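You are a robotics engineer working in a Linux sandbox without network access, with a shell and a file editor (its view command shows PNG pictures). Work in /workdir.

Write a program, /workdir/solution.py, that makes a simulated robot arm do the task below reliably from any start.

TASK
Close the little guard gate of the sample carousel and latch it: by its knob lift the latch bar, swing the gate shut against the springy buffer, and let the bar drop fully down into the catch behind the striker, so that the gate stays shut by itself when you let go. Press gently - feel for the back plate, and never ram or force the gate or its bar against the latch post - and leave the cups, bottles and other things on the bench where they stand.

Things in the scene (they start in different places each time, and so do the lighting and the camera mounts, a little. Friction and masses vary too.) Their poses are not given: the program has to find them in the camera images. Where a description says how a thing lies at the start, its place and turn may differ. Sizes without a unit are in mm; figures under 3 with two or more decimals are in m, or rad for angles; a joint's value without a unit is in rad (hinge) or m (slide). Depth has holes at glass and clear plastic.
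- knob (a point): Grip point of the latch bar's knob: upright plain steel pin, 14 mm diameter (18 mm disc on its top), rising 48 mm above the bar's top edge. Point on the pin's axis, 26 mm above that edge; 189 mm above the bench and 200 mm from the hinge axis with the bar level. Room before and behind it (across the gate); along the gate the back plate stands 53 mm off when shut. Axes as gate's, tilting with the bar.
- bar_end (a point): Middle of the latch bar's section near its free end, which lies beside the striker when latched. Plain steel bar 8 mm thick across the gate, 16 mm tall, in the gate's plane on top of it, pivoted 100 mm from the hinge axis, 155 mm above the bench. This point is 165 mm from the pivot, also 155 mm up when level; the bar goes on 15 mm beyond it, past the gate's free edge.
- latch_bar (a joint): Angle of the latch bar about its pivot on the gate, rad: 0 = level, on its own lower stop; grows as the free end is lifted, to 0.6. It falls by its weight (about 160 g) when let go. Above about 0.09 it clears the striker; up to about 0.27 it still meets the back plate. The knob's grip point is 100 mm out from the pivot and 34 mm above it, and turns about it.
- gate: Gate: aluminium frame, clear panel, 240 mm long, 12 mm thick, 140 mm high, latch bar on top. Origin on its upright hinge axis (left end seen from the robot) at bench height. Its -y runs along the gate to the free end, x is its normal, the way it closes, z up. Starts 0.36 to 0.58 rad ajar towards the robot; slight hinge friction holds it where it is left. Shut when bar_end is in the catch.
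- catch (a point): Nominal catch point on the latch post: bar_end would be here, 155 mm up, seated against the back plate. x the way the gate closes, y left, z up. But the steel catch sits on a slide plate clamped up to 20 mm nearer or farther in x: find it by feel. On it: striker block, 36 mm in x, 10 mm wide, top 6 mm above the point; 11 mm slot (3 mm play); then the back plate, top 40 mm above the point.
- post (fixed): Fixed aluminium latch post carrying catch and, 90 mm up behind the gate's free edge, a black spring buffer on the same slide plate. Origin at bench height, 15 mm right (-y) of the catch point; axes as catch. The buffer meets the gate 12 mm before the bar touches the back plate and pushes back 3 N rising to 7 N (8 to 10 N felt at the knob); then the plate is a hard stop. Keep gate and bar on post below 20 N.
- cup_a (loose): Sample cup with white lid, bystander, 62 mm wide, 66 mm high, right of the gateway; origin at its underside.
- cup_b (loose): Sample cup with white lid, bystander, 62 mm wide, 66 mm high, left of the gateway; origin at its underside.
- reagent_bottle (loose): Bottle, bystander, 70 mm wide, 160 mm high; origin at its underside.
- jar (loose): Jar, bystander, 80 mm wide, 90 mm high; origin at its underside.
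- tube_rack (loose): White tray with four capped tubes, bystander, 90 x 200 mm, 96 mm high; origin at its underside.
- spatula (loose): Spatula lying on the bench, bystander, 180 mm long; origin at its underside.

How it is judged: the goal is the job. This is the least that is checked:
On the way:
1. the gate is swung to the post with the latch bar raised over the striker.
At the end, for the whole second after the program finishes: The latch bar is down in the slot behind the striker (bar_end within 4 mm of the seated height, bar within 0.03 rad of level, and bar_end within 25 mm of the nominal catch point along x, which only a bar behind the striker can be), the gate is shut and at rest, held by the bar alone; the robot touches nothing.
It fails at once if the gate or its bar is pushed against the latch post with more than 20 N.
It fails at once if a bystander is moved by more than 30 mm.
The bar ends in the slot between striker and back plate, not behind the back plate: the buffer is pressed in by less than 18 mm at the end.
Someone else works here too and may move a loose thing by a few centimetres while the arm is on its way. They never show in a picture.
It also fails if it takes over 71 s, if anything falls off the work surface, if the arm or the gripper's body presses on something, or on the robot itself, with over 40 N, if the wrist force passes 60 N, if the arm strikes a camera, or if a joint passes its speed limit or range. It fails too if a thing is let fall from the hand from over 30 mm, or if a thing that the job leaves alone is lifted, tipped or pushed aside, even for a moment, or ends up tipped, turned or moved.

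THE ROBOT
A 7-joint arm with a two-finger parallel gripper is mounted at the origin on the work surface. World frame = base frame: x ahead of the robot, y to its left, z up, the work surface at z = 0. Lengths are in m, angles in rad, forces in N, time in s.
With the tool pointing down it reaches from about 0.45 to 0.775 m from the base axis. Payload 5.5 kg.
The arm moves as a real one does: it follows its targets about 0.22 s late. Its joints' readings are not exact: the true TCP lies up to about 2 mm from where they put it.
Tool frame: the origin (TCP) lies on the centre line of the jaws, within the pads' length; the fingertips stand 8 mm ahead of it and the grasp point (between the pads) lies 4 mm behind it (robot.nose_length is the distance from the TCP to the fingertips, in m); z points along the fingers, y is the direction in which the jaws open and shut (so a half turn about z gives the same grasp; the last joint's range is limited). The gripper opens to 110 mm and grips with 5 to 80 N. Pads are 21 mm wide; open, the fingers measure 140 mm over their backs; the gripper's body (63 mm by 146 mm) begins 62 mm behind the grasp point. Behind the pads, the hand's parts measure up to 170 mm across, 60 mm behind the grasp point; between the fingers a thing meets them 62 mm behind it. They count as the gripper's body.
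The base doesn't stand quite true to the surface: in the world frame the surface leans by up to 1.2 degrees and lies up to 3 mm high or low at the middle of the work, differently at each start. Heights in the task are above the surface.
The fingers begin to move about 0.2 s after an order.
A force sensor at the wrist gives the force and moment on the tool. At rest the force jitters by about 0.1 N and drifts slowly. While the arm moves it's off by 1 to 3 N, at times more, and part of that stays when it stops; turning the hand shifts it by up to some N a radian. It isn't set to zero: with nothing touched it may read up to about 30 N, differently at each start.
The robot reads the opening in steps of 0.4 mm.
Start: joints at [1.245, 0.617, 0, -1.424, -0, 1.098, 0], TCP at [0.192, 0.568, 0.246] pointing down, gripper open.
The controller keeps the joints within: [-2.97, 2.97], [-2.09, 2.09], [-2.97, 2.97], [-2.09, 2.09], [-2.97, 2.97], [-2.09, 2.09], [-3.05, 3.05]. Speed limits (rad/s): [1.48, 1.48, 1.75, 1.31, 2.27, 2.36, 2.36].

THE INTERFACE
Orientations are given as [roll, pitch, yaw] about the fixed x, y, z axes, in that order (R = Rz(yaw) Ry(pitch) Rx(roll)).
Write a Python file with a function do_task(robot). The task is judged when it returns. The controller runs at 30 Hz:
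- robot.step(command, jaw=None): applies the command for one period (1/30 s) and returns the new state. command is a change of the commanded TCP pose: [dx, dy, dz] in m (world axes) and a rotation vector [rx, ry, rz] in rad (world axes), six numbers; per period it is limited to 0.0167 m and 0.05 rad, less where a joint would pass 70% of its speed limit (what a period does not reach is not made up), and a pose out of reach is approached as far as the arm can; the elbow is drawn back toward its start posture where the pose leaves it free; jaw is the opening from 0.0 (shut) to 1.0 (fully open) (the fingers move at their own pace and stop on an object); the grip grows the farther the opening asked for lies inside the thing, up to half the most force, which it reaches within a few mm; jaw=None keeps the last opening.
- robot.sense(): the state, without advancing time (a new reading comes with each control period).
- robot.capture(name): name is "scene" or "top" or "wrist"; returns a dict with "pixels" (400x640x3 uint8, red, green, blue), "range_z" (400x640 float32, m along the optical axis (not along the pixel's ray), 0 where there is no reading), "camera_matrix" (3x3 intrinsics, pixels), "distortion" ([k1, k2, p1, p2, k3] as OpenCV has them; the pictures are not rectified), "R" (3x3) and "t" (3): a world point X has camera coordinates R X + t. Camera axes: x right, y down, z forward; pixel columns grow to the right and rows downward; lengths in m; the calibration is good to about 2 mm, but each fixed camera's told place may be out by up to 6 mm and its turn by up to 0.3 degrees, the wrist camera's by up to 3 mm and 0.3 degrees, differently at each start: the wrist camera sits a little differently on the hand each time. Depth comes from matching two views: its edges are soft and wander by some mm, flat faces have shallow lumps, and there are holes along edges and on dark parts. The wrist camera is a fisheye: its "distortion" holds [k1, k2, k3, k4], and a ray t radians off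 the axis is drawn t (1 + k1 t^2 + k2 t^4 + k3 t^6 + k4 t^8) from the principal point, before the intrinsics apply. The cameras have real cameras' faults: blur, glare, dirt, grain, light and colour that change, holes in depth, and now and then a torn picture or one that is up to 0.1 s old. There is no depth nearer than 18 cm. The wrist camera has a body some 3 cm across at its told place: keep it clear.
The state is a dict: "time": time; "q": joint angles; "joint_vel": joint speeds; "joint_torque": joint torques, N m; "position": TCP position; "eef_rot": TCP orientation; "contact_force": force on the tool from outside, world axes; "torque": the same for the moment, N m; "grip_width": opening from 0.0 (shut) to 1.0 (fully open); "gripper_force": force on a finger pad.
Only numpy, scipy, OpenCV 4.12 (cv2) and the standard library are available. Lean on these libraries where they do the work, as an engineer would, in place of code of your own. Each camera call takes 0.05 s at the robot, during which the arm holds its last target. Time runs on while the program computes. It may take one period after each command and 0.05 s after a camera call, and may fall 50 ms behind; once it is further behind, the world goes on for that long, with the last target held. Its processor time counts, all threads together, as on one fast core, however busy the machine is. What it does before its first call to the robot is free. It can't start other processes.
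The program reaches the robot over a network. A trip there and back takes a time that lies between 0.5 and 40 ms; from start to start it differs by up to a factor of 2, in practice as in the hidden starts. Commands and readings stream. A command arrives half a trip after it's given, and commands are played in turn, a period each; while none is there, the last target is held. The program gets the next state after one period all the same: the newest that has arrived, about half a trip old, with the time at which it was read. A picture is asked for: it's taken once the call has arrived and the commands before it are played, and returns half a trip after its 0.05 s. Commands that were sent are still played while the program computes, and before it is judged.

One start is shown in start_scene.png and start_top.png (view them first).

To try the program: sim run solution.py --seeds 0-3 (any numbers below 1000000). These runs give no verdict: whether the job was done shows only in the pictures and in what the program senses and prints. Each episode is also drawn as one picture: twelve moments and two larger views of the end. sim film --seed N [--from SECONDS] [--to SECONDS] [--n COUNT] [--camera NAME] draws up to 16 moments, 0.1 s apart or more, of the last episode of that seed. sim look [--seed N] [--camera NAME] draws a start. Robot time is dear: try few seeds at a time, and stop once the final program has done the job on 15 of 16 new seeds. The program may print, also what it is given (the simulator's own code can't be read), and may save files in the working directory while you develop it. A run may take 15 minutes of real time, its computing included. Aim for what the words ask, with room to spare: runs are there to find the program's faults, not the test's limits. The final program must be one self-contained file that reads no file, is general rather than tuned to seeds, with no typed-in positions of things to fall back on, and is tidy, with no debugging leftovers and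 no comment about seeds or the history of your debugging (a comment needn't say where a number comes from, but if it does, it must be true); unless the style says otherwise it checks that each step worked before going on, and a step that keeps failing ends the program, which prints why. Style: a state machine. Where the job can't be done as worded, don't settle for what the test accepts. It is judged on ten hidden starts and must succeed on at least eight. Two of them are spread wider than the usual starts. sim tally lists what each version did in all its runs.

View /workdir/start_scene.png

View /workdir/start_top.png

```bash
cd /workdir; ls -la; sim --help; nproc; python3 -c "import matplotlib; print(matplotlib.__version__)"
```

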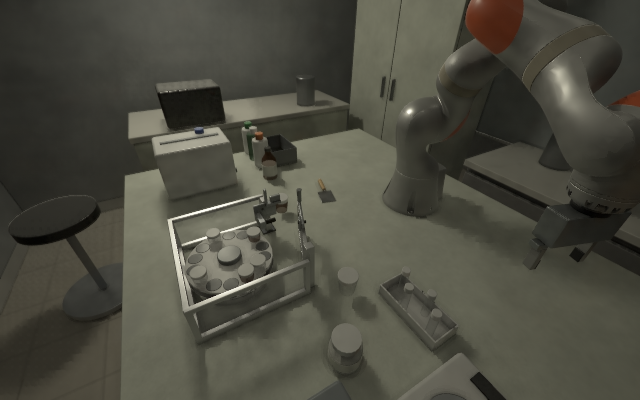

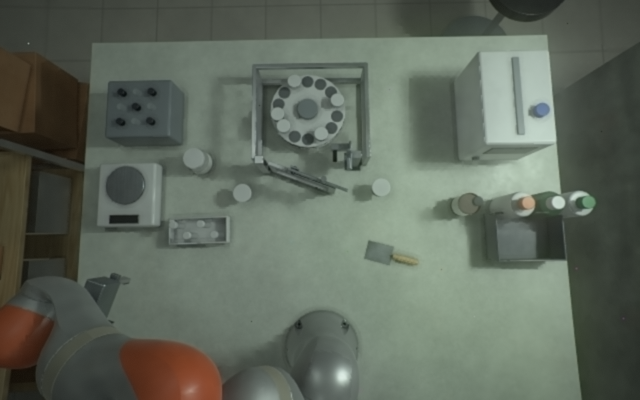

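```text
total 480
drwxr-xr-x  3 agent agent   4096 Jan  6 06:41 .
drwxr-xr-x 23 root  root    4096 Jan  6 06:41 ..
drwxr-xr-x  2 agent agent   4096 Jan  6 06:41 pics
-rw-r--r--  1 agent agent 239566 Jan  1  1970 start_scene.png
-rw-r--r--  1 agent agent 235062 Jan  1  1970 start_top.png
usage: sim [-h] {run,look,film,tally} ...

positional arguments:
  {run,look,film,tally}

options:
  -h, --help            show this help message and exit
4
Traceback (most recent call last):
  File "<string>", line 1, in <module>
    import matplotlib; print(matplotlib.__version__)
    ^^^^^^^^^^^^^^^^^
ModuleNotFoundError: No module named 'matplotlib'
```

```bash
cd /workdir; for c in run look film tally; do sim $c --help; done; ls pics; python3 -c "
import cv2
a=cv2.imread('start_top.png')[40:230,220:420]; b=cv2.imread('start_scene.png')[160:350,150:350]
import numpy as np
cv2.imwrite('z.png',cv2.resize(np.hstack([a,b]),None,fx=4,fy=4,interpolation=cv2.INTER_CUBIC))"
```

View /workdir/z.png

```text
usage: sim run [-h] [--seeds SEEDS] [--film] program

positional arguments:
  program

options:
  -h, --help     show this help message and exit
  --seeds SEEDS
  --film
usage: sim look [-h] [--seed SEED] [--camera CAMERA]

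options:
  -h, --help       show this help message and exit
  --seed SEED
  --camera CAMERA
usage: sim film [-h] [--seed SEED] [--from START] [--to STOP] [--n N]
                [--camera CAMERA]

options:
  -h, --help       show this help message and exit
  --seed SEED
  --from START
  --to STOP
  --n N
  --camera CAMERA
usage: sim tally [-h] [program]

positional arguments:
  program

options:
  -h, --help  show this help message and exit
```

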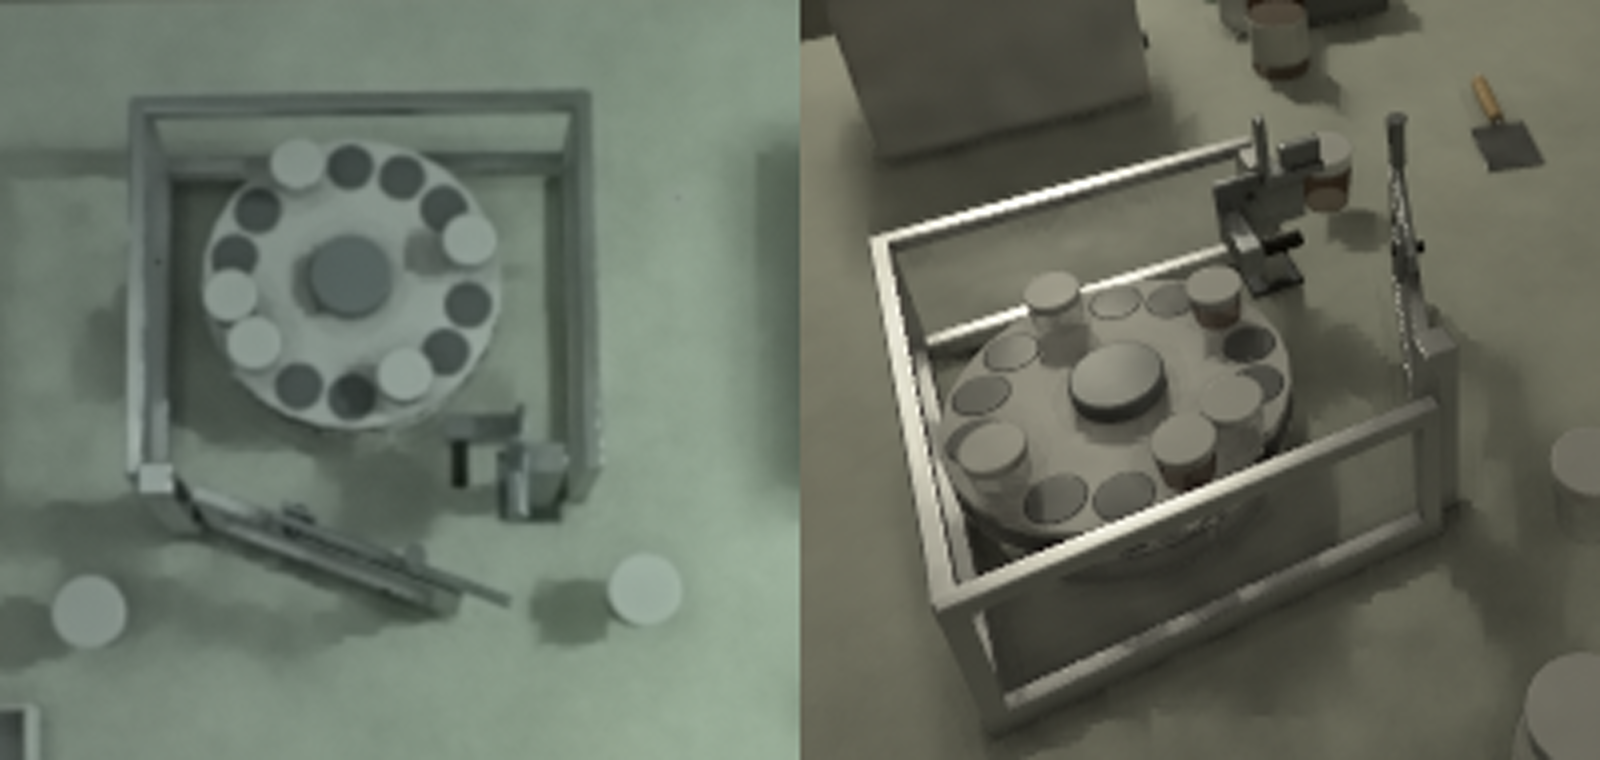

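```bash
cd /workdir; mkdir -p data; cat > cap.py <<'E'
import numpy as np, pickle, time, os
def do_task(robot):
    s=robot.sense(); print(s, robot.nose_length)
    d={'s':s}
    for n in ['top','scene','wrist']:
        d[n]=robot.capture(n)
    d['top2']=robot.capture('top')
    for n in ['top','scene','wrist']:
        c=d[n]; print(n,c['camera_matrix'],c['distortion'],-c['R'].T@c['t'],c['R'], c.keys())
    pickle.dump(d,open('data/s%d.pkl'%(time.time()*1000%1e8),'wb'))
E
sim run cap.py --seeds 0-3; ls data pics
```

```text
seed 0: ran (1.56 s)
  peaks (forces smoothed over 0.04 s; joint_speed as a share of its limit): {'wrist_N': 0.03, 'joint_speed': 0.0}
  printed:
    {'time': 0.0, 'q': array([ 1.24499812e+00,  6.17299116e-01,  3.76486860e-06, -1.42439887e+00,
            7.54107768e-08,  1.09829407e+00,  3.44340750e-06]), 'joint_vel': array([-3.50002421e-03, -1.16616345e-03, -2.75674739e-03,  5.36043323e-05,
            1.35062353e-03,  4.47920820e-03,  3.10786427e-04]), 'joint_torque': array([-2.96332007e-01, -6.05959700e+01, -6.33358776e-01,  2.45309904e+01,
           -6.49575175e-01,  3.03247800e-02,  3.91994573e-02]), 'position': array([0.192042  , 0.56845263, 0.24551117]), 'eef_rot': array([ 3.14159040e+00,  1.60060149e-03, -1.89659494e+00]), 'contact_force': array([  4.92954031,   9.62609069, -16.13336658]), 'torque': array([ 0.41396487, -0.04200924,  0.09917936]), 'gripper_force': 0.0, 'grip_width': 0.9988778280542987} 0.008
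    top [[365.28888889   0.         319.5       ]
     [  0.         365.28888889 199.5       ]
     [  0.           0.           1.        ]] [-0.05  0.06  0.    0.    0.  ] [ 0.36551539 -0.02963625  1.26776617] [[-0.00734538 -0.99993199 -0.00905864]
     [-0.9948036   0.00822703 -0.10147967]
     [ 0.10154729  0.00826616 -0.99479637]] dict_keys(['pixels', 'range_z', 'camera_matrix', 'distortion', 'R', 't'])
    scene [[275.22222222   0.         319.5       ]
     [  0.         275.22222222 199.5       ]
     [  0.           0.           1.        ]] [-0.0033  0.0014  0.      0.      0.    ] [0.84342857 0.68693747 0.74189674] [[-0.88301101  0.46914068  0.01409193]
     [ 0.2799848   0.55060606 -0.7864105 ]
     [-0.37669626 -0.69046361 -0.61754347]] dict_keys(['pixels', 'range_z', 'camera_matrix', 'distortion', 'R', 't'])
    wrist [[265.145   0.    315.96 ]
     [  0.    265.475 198.75 ]
     [  0.      0.      1.   ]] [-1.84e-02 -1.22e-03 -1.33e-03  4.00e-05] [0.20942958 0.64507584 0.37462585] [[ 9.47666966e-01 -3.19260562e-01 -1.23041837e-04]
     [-3.04612132e-01 -9.04301028e-01  2.99083767e-01]
     [-9.55969183e-02 -2.83394326e-01 -9.54226852e-01]] dict_keys(['pixels', 'range_z', 'camera_matrix', 'distortion', 'R', 't'])
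seed 1: ran (1.55 s)
  peaks (forces smoothed over 0.04 s; joint_speed as a share of its limit): {'wrist_N': 0.02, 'joint_speed': 0.0}
  printed:
    {'time': 0.0, 'q': array([ 1.24500038e+00,  6.17301237e-01,  3.92044202e-07, -1.42440121e+00,
            6.46680399e-07,  1.09830007e+00, -9.83142064e-07]), 'joint_vel': array([-0.00293786, -0.00063412,  0.00386662,  0.00223854,  0.00172997,
            0.00239678,  0.0015971 ]), 'joint_torque': array([-9.82469318e-01, -5.99797749e+01, -9.38521950e-01,  2.48488100e+01,
           -6.51736965e-01, -1.04065473e-02,  3.85619662e-02]), 'position': array([0.19204141, 0.5684497 , 0.24550906]), 'eef_rot': array([ 3.14159185e+00,  1.59013712e-03, -1.89659127e+00]), 'contact_force': array([ 1.47534388, -9.06880559, -4.15729206]), 'torque': array([ 0.01362596, -0.05737181,  0.11086651]), 'gripper_force': 0.0, 'grip_width': 0.9988778280542987} 0.008
    top [[365.28888889   0.         319.5       ]
     [  0.         365.28888889 199.5       ]
     [  0.           0.           1.        ]] [-0.05  0.06  0.    0.    0.  ] [ 0.36889681 -0.00353882  1.2880623 ] [[-2.01146980e-02 -9.99796558e-01 -1.49690427e-03]
     [-9.95289822e-01  2.01659986e-02 -9.48235309e-02]
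     [ 9.48344265e-02 -4.17493109e-04 -9.95492972e-01]] dict_keys(['pixels', 'range_z', 'camera_matrix', 'distortion', 'R', 't'])
    scene [[275.22222222   0.         319.5       ]
     [  0.         275.22222222 199.5       ]
     [  0.           0.           1.        ]] [-0.0033  0.0014  0.      0.      0.    ] [0.85736945 0.67449379 0.6860578 ] [[-0.87269784  0.48785423  0.01991804]
     [ 0.27617517  0.5268547  -0.80383543]
     [-0.40264843 -0.69600457 -0.59451819]] dict_keys(['pixels', 'range_z', 'camera_matrix', 'distortion', 'R', 't'])
    wrist [[265.145   0.    315.96 ]
     [  0.    265.475 198.75 ]
     [  0.      0.      1.   ]] [-1.84e-02 -1.22e-03 -1.33e-03  4.00e-05] [0.20942831 0.64507631 0.3746232 ] [[ 9.47666937e-01 -3.19260649e-01 -1.22980460e-04]
     [-3.04612230e-01 -9.04300987e-01  2.99083791e-01]
     [-9.55968965e-02 -2.83394358e-01 -9.54226845e-01]] dict_keys(['pixels', 'range_z', 'camera_matrix', 'distortion', 'R', 't'])
seed 2: ran (1.55 s)
  peaks (forces smoothed over 0.04 s; joint_speed as a share of its limit): {'wrist_N': 0.03, 'joint_speed': 0.0}
  printed:
    {'time': 0.0, 'q': array([ 1.24500341e+00,  6.17301273e-01,  1.89585653e-06, -1.42439898e+00,
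           -1.91578447e-06,  1.09830179e+00,  6.29779012e-07]), 'joint_vel': array([ 0.00203481,  0.00121197,  0.0018089 , -0.00300471,  0.00150295,
            0.00042766,  0.00033529]), 'joint_torque': array([-1.28432406e-01, -6.07203028e+01, -5.96990814e-01,  2.44678623e+01,
           -6.28260497e-01,  4.62567134e-02, -6.85084902e-03]), 'position': array([0.19203967, 0.56845086, 0.24550983]), 'eef_rot': array([-3.14159204e+00,  1.59060848e-03, -1.89658745e+00]), 'contact_force': array([ -0.36721439,  -3.54459723, -13.81647011]), 'torque': array([-0.05845679, -0.18997102,  0.04876771]), 'gripper_force': 0.0, 'grip_width': 0.9988778280542987} 0.008
    top [[365.28888889   0.         319.5       ]
     [  0.         365.28888889 199.5       ]
     [  0.           0.           1.        ]] [-0.05  0.06  0.    0.    0.  ] [ 0.35445774 -0.00591119  1.29072761] [[ 0.01448869 -0.99981658  0.01252501]
     [-0.99379214 -0.01578099 -0.11012782]
     [ 0.11030527 -0.01085165 -0.99383851]] dict_keys(['pixels', 'range_z', 'camera_matrix', 'distortion', 'R', 't'])
    scene [[275.22222222   0.         319.5       ]
     [  0.         275.22222222 199.5       ]
     [  0.           0.           1.        ]] [-0.0033  0.0014  0.      0.      0.    ] [0.85992754 0.69128338 0.72787233] [[-0.87602498  0.4819432  -0.01763491]
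     [ 0.30484144  0.52503232 -0.79461485]
     [-0.37370033 -0.70147831 -0.60685769]] dict_keys(['pixels', 'range_z', 'camera_matrix', 'distortion', 'R', 't'])
    wrist [[265.145   0.    315.96 ]
     [  0.    265.475 198.75 ]
     [  0.      0.      1.   ]] [-1.84e-02 -1.22e-03 -1.33e-03  4.00e-05] [0.20942382 0.64508081 0.37461796] [[ 9.47667017e-01 -3.19260409e-01 -1.23205591e-04]
     [-3.04611950e-01 -9.04301125e-01  2.99083660e-01]
     [-9.55969867e-02 -2.83394190e-01 -9.54226886e-01]] dict_keys(['pixels', 'range_z', 'camera_matrix', 'distortion', 'R', 't'])
seed 3: ran (1.54 s)
  peaks (forces smoothed over 0.04 s; joint_speed as a share of its limit): {'wrist_N': 0.02, 'joint_speed': 0.0}
  printed:
    {'time': 0.0, 'q': array([ 1.24500127e+00,  6.17300890e-01, -4.16953763e-07, -1.42439948e+00,
            3.77593985e-06,  1.09829869e+00,  1.18358641e-06]), 'joint_vel': array([ 0.00032591,  0.00207915, -0.00039358, -0.00102317, -0.00019533,
           -0.0012341 ,  0.00025613]), 'joint_torque': array([ 1.00381051e+00, -6.06117976e+01, -4.13437616e-02,  2.44666055e+01,
           -5.75455284e-01,  6.26187769e-02,  4.75913744e-02]), 'position': array([0.19204099, 0.56845112, 0.24550989]), 'eef_rot': array([ 3.14158953e+00,  1.59359174e-03, -1.89659462e+00]), 'contact_force': array([ 4.51072473, -0.0805979 ,  0.29924506]), 'torque': array([-0.00586518, -0.06025275,  0.0263221 ]), 'gripper_force': 0.0, 'grip_width': 0.9988778280542987} 0.008
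    top [[365.28888889   0.         319.5       ]
     [  0.         365.28888889 199.5       ]
     [  0.           0.           1.        ]] [-0.05  0.06  0.    0.    0.  ] [ 0.34641879 -0.0122212   1.28786025] [[ 0.02358212 -0.99962966 -0.01358049]
     [-0.99507    -0.02216128 -0.09666736]
     [ 0.0963306   0.01579316 -0.99522409]] dict_keys(['pixels', 'range_z', 'camera_matrix', 'distortion', 'R', 't'])
    scene [[275.22222222   0.         319.5       ]
     [  0.         275.22222222 199.5       ]
     [  0.           0.           1.        ]] [-0.0033  0.0014  0.      0.      0.    ] [0.84734556 0.68170792 0.72780812] [[-0.87682122  0.48035141 -0.02114416]
     [ 0.30963918  0.53047153 -0.78912834]
     [-0.36784254 -0.69847153 -0.61386431]] dict_keys(['pixels', 'range_z', 'camera_matrix', 'distortion', 'R', 't'])
    wrist [[265.145   0.    315.96 ]
     [  0.    265.475 198.75 ]
     [  0.      0.      1.   ]] [-1.84e-02 -1.22e-03 -1.33e-03  4.00e-05] [0.20942794 0.64507795 0.37462438] [[ 9.47666941e-01 -3.19260637e-01 -1.23046600e-04]
     [-3.04612207e-01 -9.04301022e-01  2.99083709e-01]
     [-9.55969265e-02 -2.83394262e-01 -9.54226870e-01]] dict_keys(['pixels', 'range_z', 'camera_matrix', 'distortion', 'R', 't'])
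4 run
data:
s17705367.pkl
s17705571.pkl
s17705908.pkl
s17706006.pkl

pics:
```

```bash
cd /workdir; cat > util.py <<'E'
import numpy as np, cv2, pickle, glob
def rays(c,fish):
    u,v=np.meshgrid(np.arange(640.),np.arange(400.)); p=np.stack([u,v],-1).reshape(-1,1,2)
    K=np.array(c['camera_matrix'],float);D=np.array(c['distortion'],float)
    n=cv2.fisheye.undistortPoints(p,K,D) if fish else cv2.undistortPoints(p,K,D)
    return np.concatenate([n.reshape(400,640,2),np.ones((400,640,1))],-1)
def cloud(c,fish=False):
    P=rays(c,fish)*c['range_z'][...,None]
    W=(P-c['t'])@c['R']; W[c['range_z']<=0]=np.nan
    return W
def col(z,lo,hi):
    im=cv2.applyColorMap(np.uint8(np.clip(np.nan_to_num((z-lo)/(hi-lo)),0,1)*255),cv2.COLORMAP_TURBO); im[np.isnan(z)]=0; return im
E
python3 -c "
from util import *
rows=[]
for f in sorted(glob.glob('data/s*.pkl')):
    d=pickle.load(open(f,'rb')); c=d['top']; W=cloud(c); s=d['scene']; V=cloud(s)
    r=np.hstack([c['pixels'][20:260,190:450,::-1],col(W[...,2],0,.22)[20:260,190:450],s['pixels'][140:380,120:380,::-1],col(V[...,2],0,.22)[140:380,120:380]])
    rows.append(r)
cv2.imwrite('z.png',cv2.resize(np.vstack(rows),None,fx=1.7,fy=1.7))
cv2.imwrite('w.png',d['wrist']['pixels'][...,::-1])
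"
```

View /workdir/z.png

View /workdir/w.png

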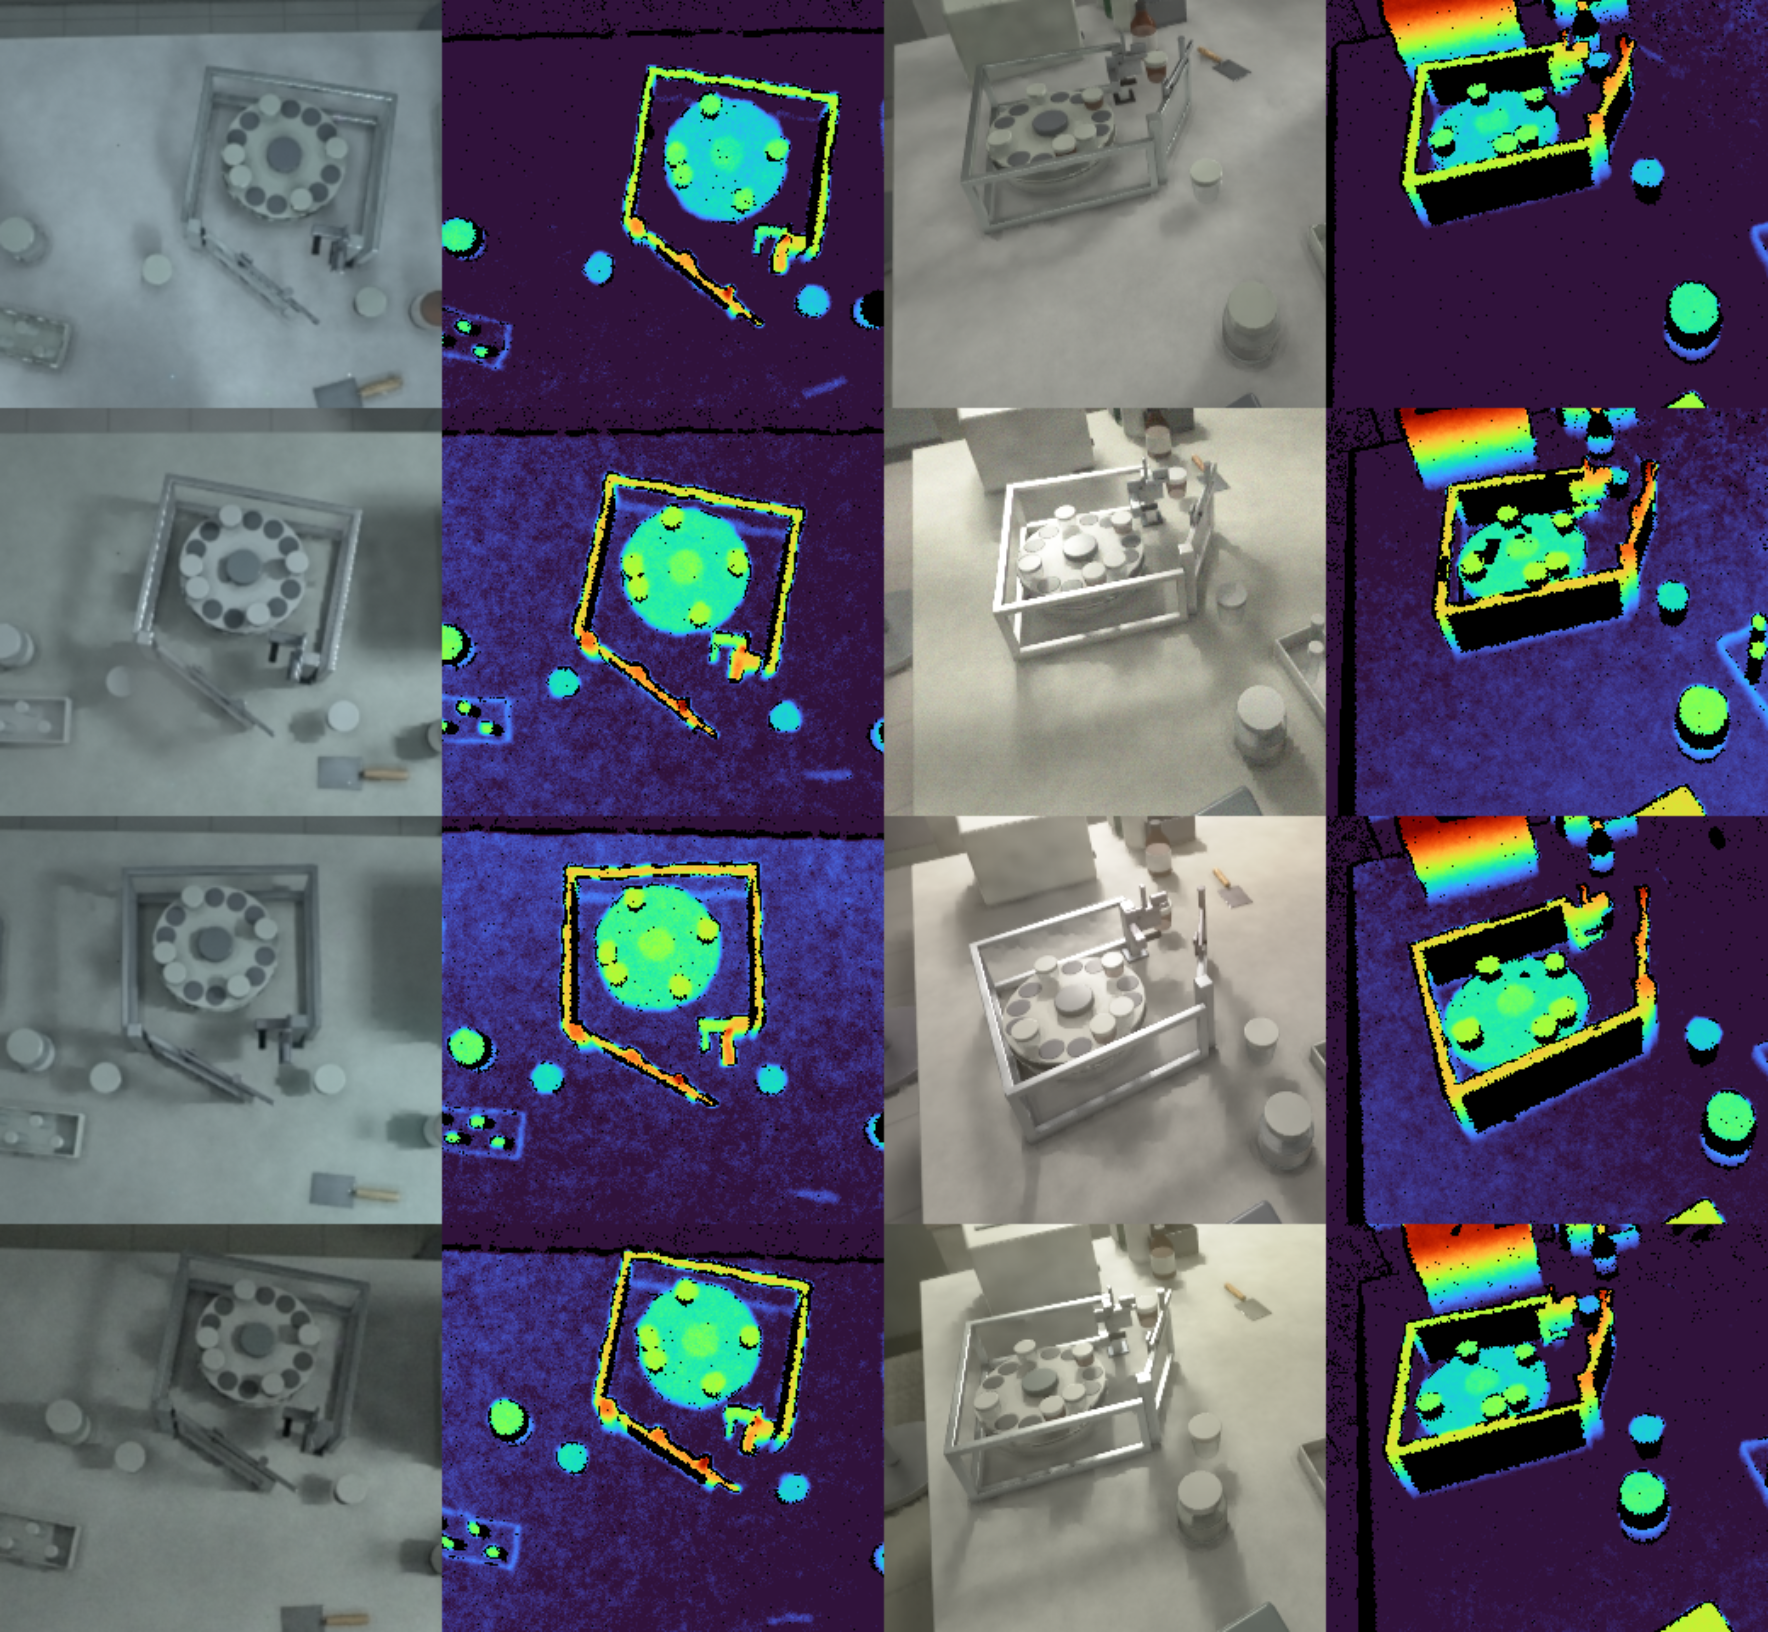

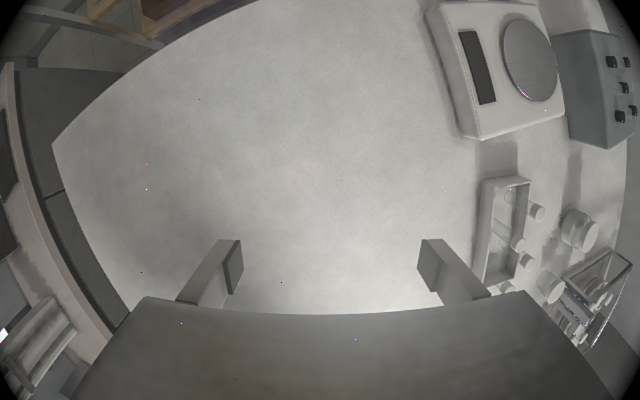

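```bash
cd /workdir; cat >> util.py <<'E'
def plane(W):
    P=W.reshape(-1,3); P=P[np.isfinite(P[:,2])]; P=P[(abs(P[:,2])<.05)&(P[:,0]>.15)&(P[:,0]<.9)&(abs(P[:,1])<.6)]
    A=np.c_[P[:,:2],np.ones(len(P))]; c=np.array([0,0,np.median(P[:,2])])
    for t in (.02,.01,.005,.004):
        m=abs(A@c-P[:,2])<t; c=np.linalg.lstsq(A[m],P[m,2],rcond=None)[0]
    return c
def ortho(W,c,x0,x1,y0,y1,res):
    P=W.reshape(-1,3); P=P[np.isfinite(P[:,2])]; h=P[:,2]-(P[:,:2]@c[:2]+c[2])
    i=((x1-P[:,0])/res).astype(int); j=((y1-P[:,1])/res).astype(int); n=int((x1-x0)/res); m=int((y1-y0)/res)
    k=(i>=0)&(i<n)&(j>=0)&(j<m); H=np.full((n,m),-1.); np.maximum.at(H,(i[k],j[k]),h[k]); H[H==-1]=np.nan
    return H
E
cat > cap.py <<'E'
import numpy as np, pickle, time, os
from scipy.spatial.transform import Rotation as Ro
def do_task(robot):
    s=robot.sense(); d={'s':s}
    for n in ['top','scene']: d[n]=robot.capture(n)
    p=s['position'].copy(); R=Ro.from_euler('xyz',s['eef_rot']); log=[]
    def go(p1,yaw,T):
        nonlocal p,R
        R1=Ro.from_euler('xyz',[np.pi,0,yaw]); rv=(R1*R.inv()).as_rotvec(); dp=np.array(p1)-p; n=int(T*30); 
        u=np.linspace(0,1,n+1); w=np.diff(u**3*(10-15*u+6*u*u))
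        for k in list(w)+[0]*20: log.append(robot.step(np.r_[dp*k,rv*k],jaw=.4))
        p=np.array(p1);R=R1; print(log[-1]['position']-p,log[-1]['q'],log[-1]['contact_force'])
    go([.33,.45,.34],-1.9,1.5)
    go([.50,-.08,.32],-2.0,3)
    d['w1']=[robot.capture('wrist') for i in range(3)]
    go([.53,-.08,.28],-1.6,1.5)
    d['w2']=[robot.capture('wrist') for i in range(3)]
    d['log']=log
    pickle.dump(d,open('data/w%d.pkl'%(time.time()*1000%1e8),'wb'))
E
sim run cap.py --seeds 4-6;python3 -c "
from util import *
rows=[]
for f in sorted(glob.glob('data/w*.pkl')):
    d=pickle.load(open(f,'rb')); r=[]
    for c,fi in ((d['top'],0),(d['scene'],0),(d['w1'][0],1),(d['w2'][0],1)):
        W=cloud(c,fi); p=plane(W); print(f,p,p@[.55,0,1])
        r.append(cv2.resize(col(ortho(W,p,.35,.95,-.28,.28,.002 if fi else .004),.08,.22),(448,480),interpolation=0))
    rows.append(np.hstack(r))
cv2.imwrite('z.png',np.vstack(rows))
cv2.imwrite('w.png',cv2.resize(np.vstack([np.hstack([d[k][0]['pixels'][...,::-1],col(cloud(d[k][0],1)[...,2],0,.22)]) for k in ('w1','w2')]),None,fx=1.5,fy=1.5))
"
```

View /workdir/z.png

View /workdir/w.png

```text
seed 4: ran (9.78 s)
  peaks (forces smoothed over 0.04 s; joint_speed as a share of its limit): {'wrist_N': 1.11, 'joint_speed': 0.38}
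  printed:
    [-2.06237950e-05  1.85825701e-05 -1.75308730e-05] [ 0.9622119   0.4379247  -0.03388578 -1.45064361  0.01511714  1.25327817
     -0.31477969] [-11.2115499   -0.69962913  -3.44800926]
    [-7.52740409e-06  1.11589470e-05 -8.49131851e-06] [-0.00585058  0.34476744 -0.19439479 -1.64391775  0.07127442  1.15986539
     -1.35916602] [-11.22356059  -0.62375729  -3.42108845]
    [-6.86781977e-06 -4.94153280e-06  5.67644036e-06] [-0.12089141  0.44487486 -0.0387919  -1.6031928   0.01878427  1.09389162
     -1.70603921] [-10.93168794  -0.77075129  -3.37287021]
seed 5: ran (9.86 s)
  peaks (forces smoothed over 0.04 s; joint_speed as a share of its limit): {'wrist_N': 1.11, 'joint_speed': 0.38}
  printed:
    [-2.35034443e-05  2.46268228e-05 -1.75804405e-05] [ 0.96229009  0.43793139 -0.03398364 -1.45063538  0.015165    1.25327873
     -0.31480496] [  2.209509   -11.44300088  -2.3241227 ]
    [-6.05387918e-06  1.42580015e-05 -5.44956422e-06] [-0.005402    0.34479209 -0.19495971 -1.64391599  0.07148407  1.15987671
     -1.35933327] [  2.38169066 -11.48743051  -2.35380599]
    [-5.69970262e-06 -1.82820494e-06  6.67002741e-06] [-0.12080143  0.44487619 -0.03890536 -1.60319013  0.01884068  1.09389432
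     -1.70607912] [  2.10830205 -11.38869922  -2.23198048]
seed 6: ran (9.8 s)
  peaks (forces smoothed over 0.04 s; joint_speed as a share of its limit): {'wrist_N': 1.12, 'joint_speed': 0.38}
  printed:
    [-2.56059361e-05  2.40799962e-05 -1.75510490e-05] [ 0.96221563  0.43792702 -0.03387753 -1.45064012  0.01512073  1.2532777
     -0.31477955] [-5.31684307 12.96995894  1.38979146]
    [-7.98855617e-06  1.28264553e-05 -7.69277180e-06] [-0.00584653  0.34476279 -0.19439524 -1.64392196  0.07127367  1.15986197
     -1.35917056] [-5.12430245 12.8558825   1.60160089]
    [-7.81041514e-06  1.63143619e-07  4.41648184e-06] [-0.12088374  0.4448743  -0.03879286 -1.60319721  0.01878961  1.09389066
     -1.7060433 ] [-5.35995101 12.90345093  1.74962761]
seed 4 drawn, picture: /workdir/pics/film_7_4.png
seed 5 drawn, picture: /workdir/pics/film_7_5.png
seed 6 drawn, picture: /workdir/pics/film_7_6.png
3 run
data/w17796705.pkl [-9.74845018e-04  1.82096858e-02 -3.98983907e-05] -0.0005760631504185044
data/w17796705.pkl [-0.00297573  0.0150558   0.00369869] 0.0020620390299341427
data/w17796705.pkl [-0.00129902  0.01768732 -0.00024704] -0.0009615039090652892
data/w17796705.pkl [-0.00115697  0.01781719 -0.00029142] -0.0009277523105135556
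data/w17797684.pkl [-0.01326917 -0.00137884  0.0178393 ] 0.010541256879693494
data/w17797684.pkl [-0.01301231  0.00338337  0.01066697] 0.003510201981273286
data/w17797684.pkl [-0.01771433  0.00294554  0.0147737 ] 0.005030816985568027
data/w17797684.pkl [-0.01710253  0.002019    0.01443135] 0.0050249626846365116
data/w17797973.pkl [-0.01363493 -0.00344     0.00075273] -0.006746474534779073
data/w17797973.pkl [-0.01520712 -0.00286674  0.01361831] 0.005254391858834121
data/w17797973.pkl [-0.01457283 -0.00416559  0.00598683] -0.0020282294467449
data/w17797973.pkl [-0.01410829 -0.00518482  0.00599612] -0.0017634406395676165
```

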